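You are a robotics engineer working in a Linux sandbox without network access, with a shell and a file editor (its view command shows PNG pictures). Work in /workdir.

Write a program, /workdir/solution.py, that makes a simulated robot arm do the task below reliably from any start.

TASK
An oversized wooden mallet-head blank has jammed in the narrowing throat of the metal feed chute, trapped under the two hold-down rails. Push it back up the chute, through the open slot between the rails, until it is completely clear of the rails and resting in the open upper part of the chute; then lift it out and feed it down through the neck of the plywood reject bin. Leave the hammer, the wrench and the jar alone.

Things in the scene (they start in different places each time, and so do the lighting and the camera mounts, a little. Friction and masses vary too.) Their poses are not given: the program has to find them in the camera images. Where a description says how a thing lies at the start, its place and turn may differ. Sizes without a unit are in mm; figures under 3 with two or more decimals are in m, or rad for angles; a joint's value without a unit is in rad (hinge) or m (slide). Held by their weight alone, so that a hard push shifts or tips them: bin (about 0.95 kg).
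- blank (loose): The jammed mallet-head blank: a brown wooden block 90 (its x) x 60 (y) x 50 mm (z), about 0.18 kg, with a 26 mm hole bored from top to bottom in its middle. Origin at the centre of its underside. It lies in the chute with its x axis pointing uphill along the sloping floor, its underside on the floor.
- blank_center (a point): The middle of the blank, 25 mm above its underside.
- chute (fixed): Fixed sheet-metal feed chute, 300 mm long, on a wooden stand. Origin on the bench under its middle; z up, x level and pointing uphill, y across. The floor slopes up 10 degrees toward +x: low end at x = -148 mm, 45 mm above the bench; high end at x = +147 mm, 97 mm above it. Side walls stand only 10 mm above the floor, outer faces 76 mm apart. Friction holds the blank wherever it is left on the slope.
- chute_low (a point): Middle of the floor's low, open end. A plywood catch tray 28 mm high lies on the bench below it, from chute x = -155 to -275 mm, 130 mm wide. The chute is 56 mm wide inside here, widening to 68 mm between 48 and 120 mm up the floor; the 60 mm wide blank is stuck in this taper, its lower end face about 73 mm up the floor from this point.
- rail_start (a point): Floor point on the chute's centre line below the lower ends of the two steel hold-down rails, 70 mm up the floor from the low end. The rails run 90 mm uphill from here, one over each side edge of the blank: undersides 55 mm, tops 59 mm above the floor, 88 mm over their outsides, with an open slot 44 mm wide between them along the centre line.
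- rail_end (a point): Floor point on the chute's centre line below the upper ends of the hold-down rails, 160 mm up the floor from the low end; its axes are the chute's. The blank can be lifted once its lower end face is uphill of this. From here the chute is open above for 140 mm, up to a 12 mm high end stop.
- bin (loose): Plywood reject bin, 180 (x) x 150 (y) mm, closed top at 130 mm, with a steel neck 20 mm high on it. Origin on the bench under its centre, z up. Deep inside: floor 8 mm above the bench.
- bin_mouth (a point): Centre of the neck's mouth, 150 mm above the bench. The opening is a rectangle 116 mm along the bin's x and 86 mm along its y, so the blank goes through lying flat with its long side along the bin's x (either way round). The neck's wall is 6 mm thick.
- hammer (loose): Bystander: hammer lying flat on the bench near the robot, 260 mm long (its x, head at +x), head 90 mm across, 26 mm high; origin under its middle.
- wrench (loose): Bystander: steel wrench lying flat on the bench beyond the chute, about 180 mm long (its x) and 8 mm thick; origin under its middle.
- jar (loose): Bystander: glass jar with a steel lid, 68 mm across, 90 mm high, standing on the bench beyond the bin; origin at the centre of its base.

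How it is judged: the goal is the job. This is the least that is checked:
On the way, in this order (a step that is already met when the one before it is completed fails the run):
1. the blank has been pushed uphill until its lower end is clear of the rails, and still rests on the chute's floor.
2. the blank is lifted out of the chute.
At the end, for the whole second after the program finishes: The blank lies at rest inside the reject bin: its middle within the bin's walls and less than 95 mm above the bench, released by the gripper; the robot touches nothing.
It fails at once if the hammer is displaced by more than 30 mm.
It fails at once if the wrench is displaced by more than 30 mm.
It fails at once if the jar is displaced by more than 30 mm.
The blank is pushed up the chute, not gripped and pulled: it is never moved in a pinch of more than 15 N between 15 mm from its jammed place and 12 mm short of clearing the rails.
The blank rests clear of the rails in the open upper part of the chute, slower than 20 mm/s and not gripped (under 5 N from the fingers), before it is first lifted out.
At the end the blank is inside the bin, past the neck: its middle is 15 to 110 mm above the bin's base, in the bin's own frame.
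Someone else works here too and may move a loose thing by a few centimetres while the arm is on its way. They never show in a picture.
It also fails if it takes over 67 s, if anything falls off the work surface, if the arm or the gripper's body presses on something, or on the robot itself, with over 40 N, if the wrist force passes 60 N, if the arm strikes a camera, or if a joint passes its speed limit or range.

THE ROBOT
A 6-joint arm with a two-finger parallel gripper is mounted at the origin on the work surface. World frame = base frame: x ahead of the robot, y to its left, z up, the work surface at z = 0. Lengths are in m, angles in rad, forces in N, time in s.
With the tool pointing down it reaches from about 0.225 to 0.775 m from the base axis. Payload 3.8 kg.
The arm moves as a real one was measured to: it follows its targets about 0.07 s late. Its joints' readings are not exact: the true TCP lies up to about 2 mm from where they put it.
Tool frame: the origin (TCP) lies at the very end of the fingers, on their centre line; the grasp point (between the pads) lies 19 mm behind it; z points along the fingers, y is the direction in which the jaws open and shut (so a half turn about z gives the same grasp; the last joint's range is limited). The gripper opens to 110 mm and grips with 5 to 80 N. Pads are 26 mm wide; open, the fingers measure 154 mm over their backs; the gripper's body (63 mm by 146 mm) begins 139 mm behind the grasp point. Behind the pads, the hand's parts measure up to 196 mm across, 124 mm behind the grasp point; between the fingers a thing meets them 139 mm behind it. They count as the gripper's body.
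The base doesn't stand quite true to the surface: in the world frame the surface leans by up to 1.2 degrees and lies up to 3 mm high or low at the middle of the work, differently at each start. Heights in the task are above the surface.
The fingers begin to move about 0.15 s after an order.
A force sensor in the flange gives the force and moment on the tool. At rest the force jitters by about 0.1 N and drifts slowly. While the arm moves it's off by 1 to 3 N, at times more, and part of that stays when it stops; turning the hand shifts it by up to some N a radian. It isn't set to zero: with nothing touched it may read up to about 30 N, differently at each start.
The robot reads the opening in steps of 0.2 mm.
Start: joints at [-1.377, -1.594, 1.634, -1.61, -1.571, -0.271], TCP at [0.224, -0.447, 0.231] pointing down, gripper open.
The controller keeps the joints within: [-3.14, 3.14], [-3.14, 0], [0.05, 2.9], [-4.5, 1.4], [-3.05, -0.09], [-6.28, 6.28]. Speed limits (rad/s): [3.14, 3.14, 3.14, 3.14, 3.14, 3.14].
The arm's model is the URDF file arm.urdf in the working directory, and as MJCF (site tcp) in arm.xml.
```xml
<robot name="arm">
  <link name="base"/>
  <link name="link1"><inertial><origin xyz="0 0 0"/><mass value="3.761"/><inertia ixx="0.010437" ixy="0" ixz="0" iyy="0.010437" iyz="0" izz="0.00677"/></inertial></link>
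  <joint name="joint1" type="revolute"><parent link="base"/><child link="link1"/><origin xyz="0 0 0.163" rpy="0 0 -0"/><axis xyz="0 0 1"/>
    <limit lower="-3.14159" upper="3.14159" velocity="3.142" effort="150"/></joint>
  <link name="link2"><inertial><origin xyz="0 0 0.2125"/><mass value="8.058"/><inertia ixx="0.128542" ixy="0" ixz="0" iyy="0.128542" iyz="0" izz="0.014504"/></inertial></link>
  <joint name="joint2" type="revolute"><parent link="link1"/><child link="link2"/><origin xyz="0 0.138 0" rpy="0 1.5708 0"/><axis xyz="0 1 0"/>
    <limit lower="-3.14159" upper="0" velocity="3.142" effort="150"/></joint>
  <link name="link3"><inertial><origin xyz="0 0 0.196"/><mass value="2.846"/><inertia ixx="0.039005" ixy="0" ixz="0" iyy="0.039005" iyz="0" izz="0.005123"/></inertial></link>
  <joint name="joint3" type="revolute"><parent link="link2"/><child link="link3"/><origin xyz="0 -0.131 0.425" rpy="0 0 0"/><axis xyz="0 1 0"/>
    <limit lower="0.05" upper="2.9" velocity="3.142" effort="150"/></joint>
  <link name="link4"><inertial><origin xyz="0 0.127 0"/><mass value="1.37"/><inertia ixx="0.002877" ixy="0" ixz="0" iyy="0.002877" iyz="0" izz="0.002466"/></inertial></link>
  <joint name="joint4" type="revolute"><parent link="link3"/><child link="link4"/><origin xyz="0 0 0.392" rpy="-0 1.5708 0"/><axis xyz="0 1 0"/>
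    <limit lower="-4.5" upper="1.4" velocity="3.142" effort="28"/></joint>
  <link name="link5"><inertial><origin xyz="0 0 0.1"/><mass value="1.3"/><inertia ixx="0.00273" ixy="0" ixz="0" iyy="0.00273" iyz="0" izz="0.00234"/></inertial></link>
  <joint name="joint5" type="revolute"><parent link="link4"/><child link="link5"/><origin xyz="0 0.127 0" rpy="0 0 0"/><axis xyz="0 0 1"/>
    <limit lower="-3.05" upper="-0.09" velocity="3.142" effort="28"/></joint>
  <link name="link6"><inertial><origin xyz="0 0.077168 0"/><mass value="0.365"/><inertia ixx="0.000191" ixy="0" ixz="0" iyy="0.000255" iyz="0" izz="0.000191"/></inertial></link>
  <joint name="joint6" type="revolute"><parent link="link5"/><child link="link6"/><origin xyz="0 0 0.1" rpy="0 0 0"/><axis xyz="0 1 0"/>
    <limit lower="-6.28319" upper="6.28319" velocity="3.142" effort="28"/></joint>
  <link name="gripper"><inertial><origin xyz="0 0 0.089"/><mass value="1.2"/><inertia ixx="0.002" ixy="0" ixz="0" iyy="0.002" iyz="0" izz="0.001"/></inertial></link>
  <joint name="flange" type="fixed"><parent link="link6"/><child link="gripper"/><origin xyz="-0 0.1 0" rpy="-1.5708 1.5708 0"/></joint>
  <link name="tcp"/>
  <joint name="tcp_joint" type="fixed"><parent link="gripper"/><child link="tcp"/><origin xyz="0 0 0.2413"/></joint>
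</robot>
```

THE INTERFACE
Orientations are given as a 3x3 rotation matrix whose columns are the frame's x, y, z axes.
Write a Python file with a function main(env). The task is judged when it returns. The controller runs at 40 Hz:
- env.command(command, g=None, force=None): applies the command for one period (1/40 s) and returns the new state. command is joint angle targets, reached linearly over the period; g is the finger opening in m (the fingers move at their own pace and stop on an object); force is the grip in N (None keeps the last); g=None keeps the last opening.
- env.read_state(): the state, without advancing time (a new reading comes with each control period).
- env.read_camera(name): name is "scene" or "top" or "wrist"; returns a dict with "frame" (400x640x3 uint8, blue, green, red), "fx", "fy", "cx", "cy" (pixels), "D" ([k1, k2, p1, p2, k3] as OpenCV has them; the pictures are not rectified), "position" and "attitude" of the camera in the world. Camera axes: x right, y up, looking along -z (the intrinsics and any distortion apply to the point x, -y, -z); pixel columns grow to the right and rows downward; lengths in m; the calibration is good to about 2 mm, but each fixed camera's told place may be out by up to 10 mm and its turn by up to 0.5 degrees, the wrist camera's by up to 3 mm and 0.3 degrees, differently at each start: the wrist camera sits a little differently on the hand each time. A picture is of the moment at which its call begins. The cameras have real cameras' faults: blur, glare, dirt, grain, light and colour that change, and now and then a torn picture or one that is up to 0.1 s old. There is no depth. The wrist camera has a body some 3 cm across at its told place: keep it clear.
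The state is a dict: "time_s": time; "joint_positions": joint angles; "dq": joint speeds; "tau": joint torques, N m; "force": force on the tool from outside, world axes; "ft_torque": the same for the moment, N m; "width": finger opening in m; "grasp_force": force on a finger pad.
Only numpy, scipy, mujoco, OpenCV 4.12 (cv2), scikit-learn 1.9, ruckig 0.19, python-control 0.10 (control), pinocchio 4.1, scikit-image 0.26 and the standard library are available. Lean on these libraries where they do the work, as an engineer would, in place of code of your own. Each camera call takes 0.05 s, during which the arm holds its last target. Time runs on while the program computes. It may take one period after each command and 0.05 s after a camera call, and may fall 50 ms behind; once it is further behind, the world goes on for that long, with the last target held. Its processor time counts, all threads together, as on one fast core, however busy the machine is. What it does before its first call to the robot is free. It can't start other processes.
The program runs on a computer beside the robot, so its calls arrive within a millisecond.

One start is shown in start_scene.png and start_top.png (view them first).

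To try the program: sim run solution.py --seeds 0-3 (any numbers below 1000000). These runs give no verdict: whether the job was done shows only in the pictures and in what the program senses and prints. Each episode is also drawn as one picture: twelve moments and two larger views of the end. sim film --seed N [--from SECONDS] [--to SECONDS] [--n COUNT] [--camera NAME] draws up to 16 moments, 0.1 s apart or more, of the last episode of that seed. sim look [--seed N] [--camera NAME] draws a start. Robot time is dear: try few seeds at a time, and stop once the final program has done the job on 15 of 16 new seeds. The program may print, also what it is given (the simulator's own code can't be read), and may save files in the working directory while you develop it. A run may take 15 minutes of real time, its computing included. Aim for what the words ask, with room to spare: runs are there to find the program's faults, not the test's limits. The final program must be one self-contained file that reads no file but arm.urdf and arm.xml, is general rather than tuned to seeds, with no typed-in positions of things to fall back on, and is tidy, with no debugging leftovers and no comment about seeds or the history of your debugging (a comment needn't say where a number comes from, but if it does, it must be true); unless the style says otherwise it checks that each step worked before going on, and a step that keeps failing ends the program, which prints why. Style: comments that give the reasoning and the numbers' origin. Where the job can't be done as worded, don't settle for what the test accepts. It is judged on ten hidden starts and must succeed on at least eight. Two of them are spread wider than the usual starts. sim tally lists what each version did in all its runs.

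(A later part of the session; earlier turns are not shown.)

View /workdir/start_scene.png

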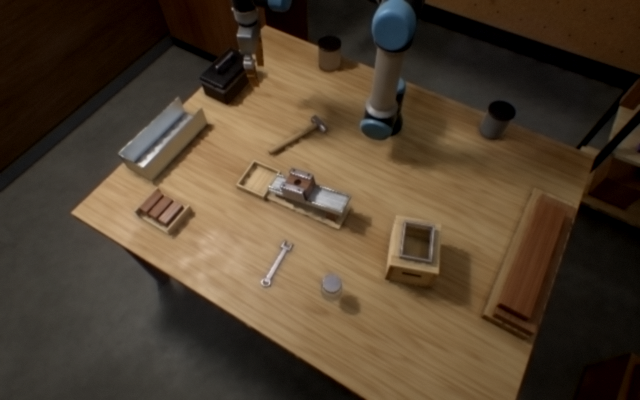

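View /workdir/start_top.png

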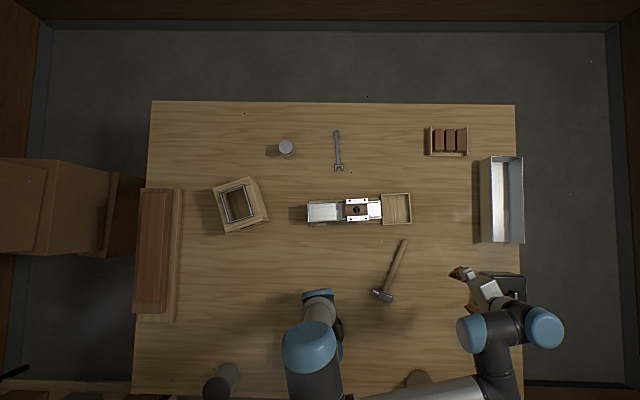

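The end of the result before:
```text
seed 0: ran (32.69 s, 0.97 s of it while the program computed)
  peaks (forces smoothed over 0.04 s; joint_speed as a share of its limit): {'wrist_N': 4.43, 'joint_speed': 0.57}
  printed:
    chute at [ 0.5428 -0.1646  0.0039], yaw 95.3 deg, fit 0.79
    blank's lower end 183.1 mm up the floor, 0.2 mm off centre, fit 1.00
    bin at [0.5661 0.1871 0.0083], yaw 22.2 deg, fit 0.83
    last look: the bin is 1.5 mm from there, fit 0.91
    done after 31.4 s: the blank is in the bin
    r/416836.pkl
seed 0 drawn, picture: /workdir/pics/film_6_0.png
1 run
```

```bash
cd /workdir; python show.py r/416836.pkl; python show.py t r/416836.pkl 7 32 6
```

View /workdir/pics/film_6_0.png

View /workdir/m.png

```text
[-3.6 -3.3 -0.8]
7.14 [50.   0.  75.7] [50.  -0.  79.3] [0. 0. 0.] 0.5 0.0
7.29 [50.   0.  66.8] [50.  -0.  70.3] [-1.6  0.6 -1.3] 0.5 0.0
7.44 [50.   0.  57.9] [50.  -0.  61.4] [-0.8 -0.  -1.6] 0.5 0.0
7.59 [50.   0.  49.1] [50.  -0.  52.5] [-0.7 -0.4 -1.5] 0.5 0.0
7.74 [50.   0.  40.2] [50.   0.  43.7] [-0.2 -0.2 -1. ] 0.5 0.0
7.89 [50.   0.  31.3] [50.  -0.  34.8] [-0.4 -0.8 -0.7] 0.5 0.0
8.04 [50.   0.  22.4] [50.  -0.  25.9] [-0.3 -0.7 -1.2] 0.5 0.0
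8.19 [50.  0. 18.] [50.1  0.  18.7] [-0.9 -0.3 -1.3] 0.5 0.0
8.34 [50.1  0.  18. ] [50.  0. 18.] [-1.1  0.5  0.2] 0.5 0.0
8.49 [53.7  0.  18. ] [52.  0. 18.] [-1.2 -0.4 -0.7] 0.5 0.0
8.64 [58.1  0.  18. ] [56.4  0.  18. ] [-1.9  0.3 -1.1] 0.5 0.0
8.79 [62.5  0.  18. ] [60.8  0.  18. ] [-1.4 -0.7 -1.4] 0.5 0.0
8.94 [64.  0. 18.] [63.9 -0.  18.1] [-1.3  0.2 -1.2] 0.5 0.0
9.09 [64.6  0.  18. ] [64.1 -0.  18. ] [-1.9  0.6 -1. ] 0.5 0.0
9.24 [66.4  0.  18. ] [65.7  0.  18. ] [-1.3  0.1 -1. ] 0.5 0.0
9.39 [68.2  0.  18. ] [67.5 -0.  18. ] [-2.   0.  -1.5] 0.5 0.4
9.54 [70.  0. 18.] [69.2  0.  18. ] [-2.7 -0.5 -2. ] 0.5 0.4
9.69 [71.8  0.  18. ] [71.  0. 18.] [-3.  -0.2 -1.3] 0.5 0.4
9.84 [73.6  0.  18. ] [72.8  0.  18. ] [-2.4 -0.5 -0.7] 0.5 0.4
9.99 [75.4  0.  18. ] [74.6  0.  18. ] [-2.5  0.5 -1.2] 0.5 0.4
10.14 [77.2  0.  18. ] [76.4  0.  18. ] [-1.4 -0.7 -1.5] 0.5 0.4
10.29 [79.  0. 18.] [78.1  0.  18. ] [-2.7 -0.4 -1.4] 0.5 0.4
10.44 [80.7  0.  18. ] [79.9  0.  18. ] [-1.4 -0.1 -1.6] 0.5 0.4
10.59 [82.  0. 18.] [81.6  0.  18. ] [-1.5 -0.4 -1.4] 0.5 0.4
10.74 [82.4  0.  18. ] [81.9  0.  18. ] [-2.5 -0.5 -1. ] 0.5 0.4
10.89 [88.6  0.  18. ] [85.5  0.  17.9] [-2.7 -0.6 -1.3] 0.5 0.4
11.04 [96.  0. 18.] [93.  0. 18.] [-2.6 -0.4 -1.2] 0.5 0.4
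11.19 [103.5   0.   18. ] [100.4   0.   18. ] [-1.7  0.6 -2.4] 0.5 0.4
11.34 [110.9   0.   18. ] [107.9   0.   18. ] [-1.5  0.5 -2.3] 0.5 0.4
11.49 [118.3   0.   18. ] [115.3   0.   18. ] [-1.9  0.2 -3. ] 0.5 0.4
11.64 [125.8   0.   18. ] [122.8   0.   18. ] [-2.3  0.3 -0.4] 0.5 0.4
11.79 [133.2   0.   18. ] [130.2   0.   18. ] [-2.3 -0.3 -2. ] 0.5 0.4
11.94 [140.7   0.   18. ] [137.7   0.   18. ] [-2.2 -1.1 -1.9] 0.5 0.4
12.09 [148.1   0.   18. ] [145.1   0.   18. ] [-1.9 -0.8 -1.5] 0.5 0.4
12.24 [155.6   0.   18. ] [152.6   0.   18. ] [-1.4 -0.1 -1.5] 0.5 0.4
12.39 [163.   0.  18.] [160.   0.  18.] [-2.   0.7 -2.3] 0.5 0.4
12.54 [170.4   0.   18. ] [167.4   0.   18. ] [-1.6 -0.3 -1.5] 0.5 0.4
12.69 [177.9   0.   18. ] [174.9   0.   18. ] [-2.1  0.2 -1.7] 0.5 0.4
12.84 [182.   0.  18.] [181.2  -0.   18. ] [-1.5 -0.  -1.2] 0.5 0.3
12.99 [181.9   0.   18. ] [181.9  -0.   18. ] [-2.4 -0.2 -0.6] 0.5 0.3
13.14 [176.8   0.   18. ] [179.5  -0.   18.1] [-1.4 -0.4 -1. ] 0.5 0.0
13.29 [174.   0.  18.] [174.3   0.   18. ] [-2.   0.1 -1.7] 0.5 0.0
13.44 [174.    0.   18.4] [173.9   0.   18.1] [-0.4  1.1 -1.5] 0.5 0.0
13.59 [174.    0.   28.5] [174.1   0.2  22.6] [-1.3 -0.7 -3.3] 0.5 0.0
13.74 [174.    0.   49.8] [174.    0.1  41. ] [-0.6  0.5 -1.4] 0.5 0.0
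13.89 [174.    0.   71.9] [174.   -0.   63.3] [-1.   0.1 -1.9] 0.5 0.0
14.04 [174.    0.   87.1] [173.8  -0.1  82.9] [-0.2  0.1 -0.4] 0.5 0.0
14.19 [173.9   0.   89. ] [173.9  -0.1  89. ] [-1.2 -0.2 -1. ] 0.5 0.0
14.34 [174.3  -0.   89.1] [174.  -0.  89.] [-1.2  0.  -1.6] 0.5 0.0
14.49 [178.5  -0.5  90.5] [176.1  -0.3  89.5] [-1.2 -0.7 -1.5] 26.4 0.0
14.64 [189.5  -1.9  94. ] [184.3  -1.3  92.2] [-2.  -1.  -2.2] 87.3 0.0
14.79 [205.3  -3.7  99.2] [198.7  -2.9  97. ] [-0.2 -2.  -0.8] 109.1 0.0
14.94 [221.8  -5.7 104.6] [215.3  -4.9 102.5] [ 0.7 -2.3 -1.5] 109.9 0.0
15.09 [238.3  -7.7 109.9] [231.9  -6.8 107.9] [ 3.5 -3.9 -1.5] 110.1 0.0
15.24 [254.9  -9.6 115.3] [248.4  -8.8 113.2] [ 2.8 -7.7 -3.2] 110.1 0.0
15.39 [271.4 -11.6 120.7] [264.9 -10.7 118.6] [ 1.1 -9.5 -1.7] 110.1 0.0
15.54 [286.7 -13.4 125.7] [281.1 -12.7 123.9] [ 0.9 -9.6 -2.7] 110.1 0.0
15.69 [296.6 -14.6 128.9] [293.7 -14.3 128. ] [  1.1 -12.6  -3.7] 110.1 0.0
15.84 [299.9 -15.  130. ] [299.4 -15.  129.8] [  1.3 -11.7  -3.3] 110.1 0.0
15.99 [300. -15. 130.] [300.1 -15.1 130. ] [  1.3 -11.6  -3.8] 110.1 0.0
16.14 [300. -15. 130.] [300. -15. 130.] [  1.3 -11.9  -3.8] 110.1 0.0
16.44 [299.9 -15.  129.9] [300. -15. 130.] [  1.1 -11.7  -3.8] 110.1 0.0
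16.59 [293.9 -13.7 125.3] [297.6 -14.6 128.2] [  2.  -11.6  -3.2] 101.1 0.0
16.74 [272.9  -9.3 109.3] [282.5 -11.5 116.8] [  2.9 -12.2  -3. ] 90.5 0.0
16.89 [246.8  -3.8  89.3] [256.8  -5.9  97. ] [  0.2 -13.6  -3.2] 90.0 0.0
17.04 [230.7  -0.4  77. ] [235.3  -1.2  80.4] [ -0.2 -11.8  -2.9] 90.0 0.0
17.19 [228.1   0.2  75. ] [228.3   0.3  75. ] [  0.7 -12.   -4.1] 90.0 0.0
17.34 [228.1   0.2  75. ] [228.1   0.2  75. ] [  0.9 -12.   -3.7] 90.0 0.0
17.49 [228.1   0.2  75. ] [228.1   0.2  75. ] [  0.5 -11.8  -3.7] 90.0 0.0
17.64 [228.1   0.2  73.2] [228.1   0.1  74.6] [  0.6 -12.1  -3.7] 90.0 0.0
17.79 [228.1   0.2  64.8] [228.1   0.1  68.3] [  0.9 -11.9  -2.5] 90.0 0.0
17.94 [228.1   0.2  55.9] [228.1   0.2  59.4] [  1.4 -12.3  -2.4] 90.0 0.0
18.09 [228.1   0.2  47.1] [228.1   0.2  50.5] [  0.7 -11.3  -2.4] 90.0 0.0
18.24 [228.1   0.2  38.2] [228.1   0.2  41.7] [ -0.  -10.4  -3.5] 90.0 0.0
18.39 [228.1   0.2  29.4] [228.1   0.2  32.8] [  1.  -12.3  -2.3] 90.0 0.0
18.54 [228.1   0.2  25. ] [228.2   0.3  25.7] [  1.3 -12.   -2.9] 90.0 0.0
18.69 [228.1   0.2  25. ] [228.1   0.2  25. ] [  1.  -11.8  -3.3] 90.0 0.0
18.84 [228.1   0.2  25. ] [228.1   0.2  25. ] [  0.9 -11.6  -3.6] 80.8 0.0
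18.99 [228.1   0.2  25. ] [228.1   0.2  25. ] [  0.1 -12.4  -3.9] 58.1 25.0
19.14 [228.1   0.2  25. ] [228.1   0.2  25. ] [  0.1 -12.3  -4. ] 58.1 25.0
19.29 [228.1   0.2  25. ] [228.1   0.2  25. ] [ -0.  -12.4  -4. ] 58.1 25.0
19.44 [228.1   0.2  26. ] [228.1   0.3  25.1] [  0.3 -12.3  -6.1] 58.1 25.0
19.59 [228.1   0.2  37.1] [228.2   0.5  31.3] [  1.3 -12.   -7.5] 58.1 25.0
19.74 [228.1   0.2  52. ] [228.1   0.3  45.9] [  0.6 -11.1  -6.2] 58.1 25.0
19.89 [228.1   0.2  67. ] [228.1   0.3  60.9] [  0.1 -11.3  -6.1] 58.1 25.0
20.04 [228.1   0.2  82. ] [228.1   0.3  75.9] [  0.9 -11.2  -6. ] 58.1 25.0
20.19 [228.1   0.2  96.7] [228.1   0.3  90.9] [  0.4 -12.   -5.4] 58.1 25.0
20.34 [228.1   0.2 103.9] [228.    0.1 102.5] [ -0.2 -12.   -4.9] 58.1 25.0
20.49 [228.1   0.2 104. ] [228.1   0.2 103.9] [ -0.1 -12.4  -6.4] 58.1 25.0
20.64 [229.1   0.2 109. ] [228.5   0.4 105.4] [ -0.8 -12.9  -7.9] 58.1 25.0
20.79 [233.1   0.2 130.7] [231.4   0.5 120.3] [ -0.6 -11.7  -6.6] 58.1 25.0
20.94 [238.1   0.1 157.1] [236.2   0.2 147.1] [ -0.6 -11.4  -5.5] 58.1 25.0
21.09 [240.6   0.1 170.2] [239.9  -0.  167.2] [  0.2 -12.9  -4.8] 58.1 25.0
21.24 [240.8   0.1 171.2] [240.7   0.1 171.1] [  0.7 -11.9  -5.2] 58.1 25.0
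21.39 [241.9   0.2 171.1] [241.    0.2 171. ] [  0.4 -11.7  -5.4] 58.1 25.0
21.54 [251.9   1.2 170.4] [246.5   0.9 170.5] [ -0.3 -11.1  -5.3] 58.1 25.0
21.69 [274.9   3.5 168.7] [264.3   2.6 169.1] [ 0.4 -9.5 -5.2] 58.1 25.0
21.84 [307.7   6.8 166.3] [294.1   5.5 167. ] [  1.7 -11.2  -5.4] 58.1 25.0
21.99 [342.1  10.2 163.7] [328.5   8.9 164.5] [ 1.6 -7.1 -5. ] 58.1 25.0
22.14 [376.6  13.7 161.2] [363.   12.3 162. ] [ 1.9 -6.6 -6.4] 58.1 25.0
22.29 [411.   17.1 158.7] [397.5  15.8 159.5] [ 1.4 -3.7 -6.1] 58.1 25.0
22.44 [445.5  20.6 156.1] [432.   19.2 156.9] [ 0.5 -0.8 -6.7] 58.1 25.0
22.59 [477.3  23.7 153.8] [465.6  22.6 154.5] [-0.3  1.5 -5.4] 58.1 25.0
22.74 [498.   25.8 152.3] [491.4  25.3 152.6] [-1.2  1.3 -4.8] 58.1 25.0
22.89 [506.1  26.6 151.7] [504.3  26.6 151.7] [-1.6  0.1 -6.4] 58.1 25.0
23.04 [506.7  26.7 151.6] [506.7  26.8 151.5] [-4.5  1.  -5.5] 58.1 25.0
23.19 [506.7  26.7 151.6] [506.6  26.8 151.4] [-4.7  1.2 -5.6] 58.1 25.0
23.49 [506.7  26.7 151.6] [506.6  26.8 151.4] [-4.3  0.9 -5.7] 58.1 25.0
23.64 [507.1  23.  147.9] [506.8  25.4 150.3] [-4.2  2.6 -5.1] 58.1 25.0
23.79 [509.3   6.3 130.6] [508.3  14.2 139.1] [-2.5  1.1 -4.1] 58.1 25.0
23.94 [512.6 -18.9 104.5] [511.2  -8.8 115.1] [-3.9 -0.3 -5.6] 58.1 25.0
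24.09 [515.6 -42.7  80. ] [514.5 -33.9  88.7] [-3.2  1.  -6.7] 58.1 25.0
24.24 [517.2 -54.6  67.7] [516.7 -51.2  70.3] [-3.4 -1.5 -6.7] 58.1 25.0
24.39 [517.4 -55.9  66.3] [517.3 -55.7  65.9] [-3.7  1.  -5.6] 58.1 25.0
24.54 [517.4 -55.9  66.3] [517.3 -55.8  66.1] [-3.5  1.6 -5.5] 58.1 25.0
24.69 [517.4 -55.9  66.3] [517.3 -55.8  66.1] [-3.3  1.7 -5.5] 58.1 25.0
24.99 [517.4 -55.9  66.3] [517.3 -55.8  66.1] [-3.4  1.9 -5.5] 58.1 25.0
25.14 [517.3 -55.9  66.2] [517.3 -55.8  66.1] [-3.4  1.7 -5.4] 58.1 25.0
25.29 [516.7 -55.9  62.6] [516.9 -55.9  64.1] [-3.4  1.1 -5.2] 58.1 25.0
25.44 [515.8 -55.9  58.1] [516.1 -55.8  59.7] [-3.2  0.9 -6.1] 58.1 25.0
25.59 [515.  -55.9  53.7] [515.3 -55.8  55.3] [-3.9  0.2 -5.7] 58.1 25.0
25.74 [514.2 -55.9  49.3] [514.5 -55.8  50.9] [-2.7  1.2 -5.1] 58.1 25.0
25.89 [513.4 -55.9  44.9] [513.7 -55.8  46.4] [-3.2  1.2 -5.8] 58.1 25.0
26.04 [512.6 -55.9  40.5] [512.8 -55.8  42. ] [-3.4  1.1 -4.9] 58.1 25.0
26.19 [511.7 -55.9  36.1] [512.  -55.8  37.6] [-3.8  1.9 -6.2] 58.1 25.0
26.34 [510.9 -55.9  31.7] [511.2 -55.8  33.2] [-4.   1.1 -6. ] 58.1 25.0
26.49 [510.1 -55.9  27.3] [510.4 -55.8  28.8] [-3.3  1.2 -5.1] 58.1 25.0
26.64 [509.3 -55.9  23. ] [509.6 -55.8  24.4] [-3.3  1.2 -6.2] 58.1 25.0
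26.79 [509.1 -55.9  22.1] [509.1 -55.7  21.8] [-4.   0.9 -6.2] 58.1 25.0
26.94 [509.1 -55.9  22.1] [509.1 -55.8  21.9] [-3.9  1.  -5.9] 58.1 25.0
27.09 [509.1 -55.9  22.1] [509.1 -55.9  22.1] [-3.6  0.5 -4. ] 74.0 0.0
27.24 [509.1 -55.9  22.1] [509.1 -55.9  22.1] [-3.3  0.6 -3.9] 75.9 0.0
27.39 [509.1 -55.9  22.1] [509.1 -55.9  22.1] [-3.5  0.6 -4.2] 76.0 0.0
27.54 [510.1 -55.9  27.1] [509.4 -55.8  23.7] [-3.2  0.6 -4.9] 76.0 0.0
27.69 [512.8 -55.9  42.1] [511.6 -55.8  35.7] [-3.6  1.2 -5.3] 76.0 0.0
27.84 [514.5 -55.9  51.2] [514.2 -56.1  49.2] [-2.1  1.3 -2.9] 76.0 0.0
27.99 [514.6 -55.9  51.6] [514.6 -56.   51.7] [-3.1  1.6 -4.4] 76.0 0.0
28.14 [514.6 -55.9  51.6] [514.6 -55.9  51.6] [-2.9  1.3 -4.4] 76.0 0.0
28.29 [514.6 -55.9  51.6] [514.6 -55.9  51.6] [-2.9  1.3 -4.2] 30.5 0.0
28.44 [514.6 -55.9  51.6] [514.6 -55.9  51.6] [-3.   1.3 -4.2] 1.5 0.0
28.59 [514.6 -55.9  51.6] [514.6 -55.9  51.6] [-3.1  1.3 -4.3] 0.5 0.0
28.74 [514.6 -55.9  51.6] [514.6 -55.9  51.6] [-3.1  1.4 -4.3] 0.5 0.0
28.89 [514.6 -55.9  51.6] [514.6 -55.9  51.6] [-3.1  1.1 -4.2] 0.5 0.0
29.04 [514.1 -55.9  48.6] [514.5 -56.   50.7] [-3.1  1.1 -4. ] 0.5 0.0
29.19 [512.5 -55.9  40. ] [513.1 -56.   43.5] [-3.6  1.  -3.2] 0.5 0.0
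29.34 [510.8 -55.9  31.3] [511.5 -55.9  34.7] [-2.1  1.1 -2.9] 0.5 0.0
29.49 [509.2 -55.9  22.5] [509.9 -55.9  25.9] [-2.6  1.5 -3.5] 0.5 0.0
29.64 [507.6 -55.9  13.8] [508.2 -55.9  17.2] [-3.2  0.7 -5. ] 0.5 0.0
29.79 [506.  -55.9   5.1] [506.6 -55.9   8.5] [-1.3  1.1 -3.6] 0.5 0.0
29.94 [504.3 -55.9  -3.7] [505.  -55.9  -0.2] [-2.9  0.6 -4. ] 0.5 0.0
30.09 [502.9 -55.9 -11.4] [503.4 -55.9  -8.8] [-3.3  1.1 -3.6] 0.5 0.0
30.24 [502.7 -55.9 -12.3] [502.7 -55.8 -12.4] [-2.8  0.9 -3.9] 0.5 0.0
30.39 [503.1 -55.9 -10.5] [502.8 -55.8 -12. ] [-2.9  0.4 -4.7] 0.5 0.0
30.54 [506.1 -55.9   5.4] [504.4 -55.6  -3.2] [-3.2  1.1 -5.2] 0.5 0.0
30.69 [511.3 -55.9  33.2] [509.1 -55.8  21.7] [-2.5  1.8 -4.1] 0.5 0.0
30.84 [516.7 -56.   62. ] [514.6 -56.   50.7] [-3.   0.6 -5.1] 0.5 0.0
30.99 [522.1 -56.   90.6] [520.  -56.   79.5] [-2.8  1.3 -3.4] 0.5 0.0
31.14 [526.2 -56.  112.2] [524.9 -56.2 105.5] [-2.8  1.6 -2.1] 0.5 0.0
31.29 [527.1 -56.  117.1] [527.  -56.3 116.7] [-2.8  0.9 -4.5] 0.5 0.0
```

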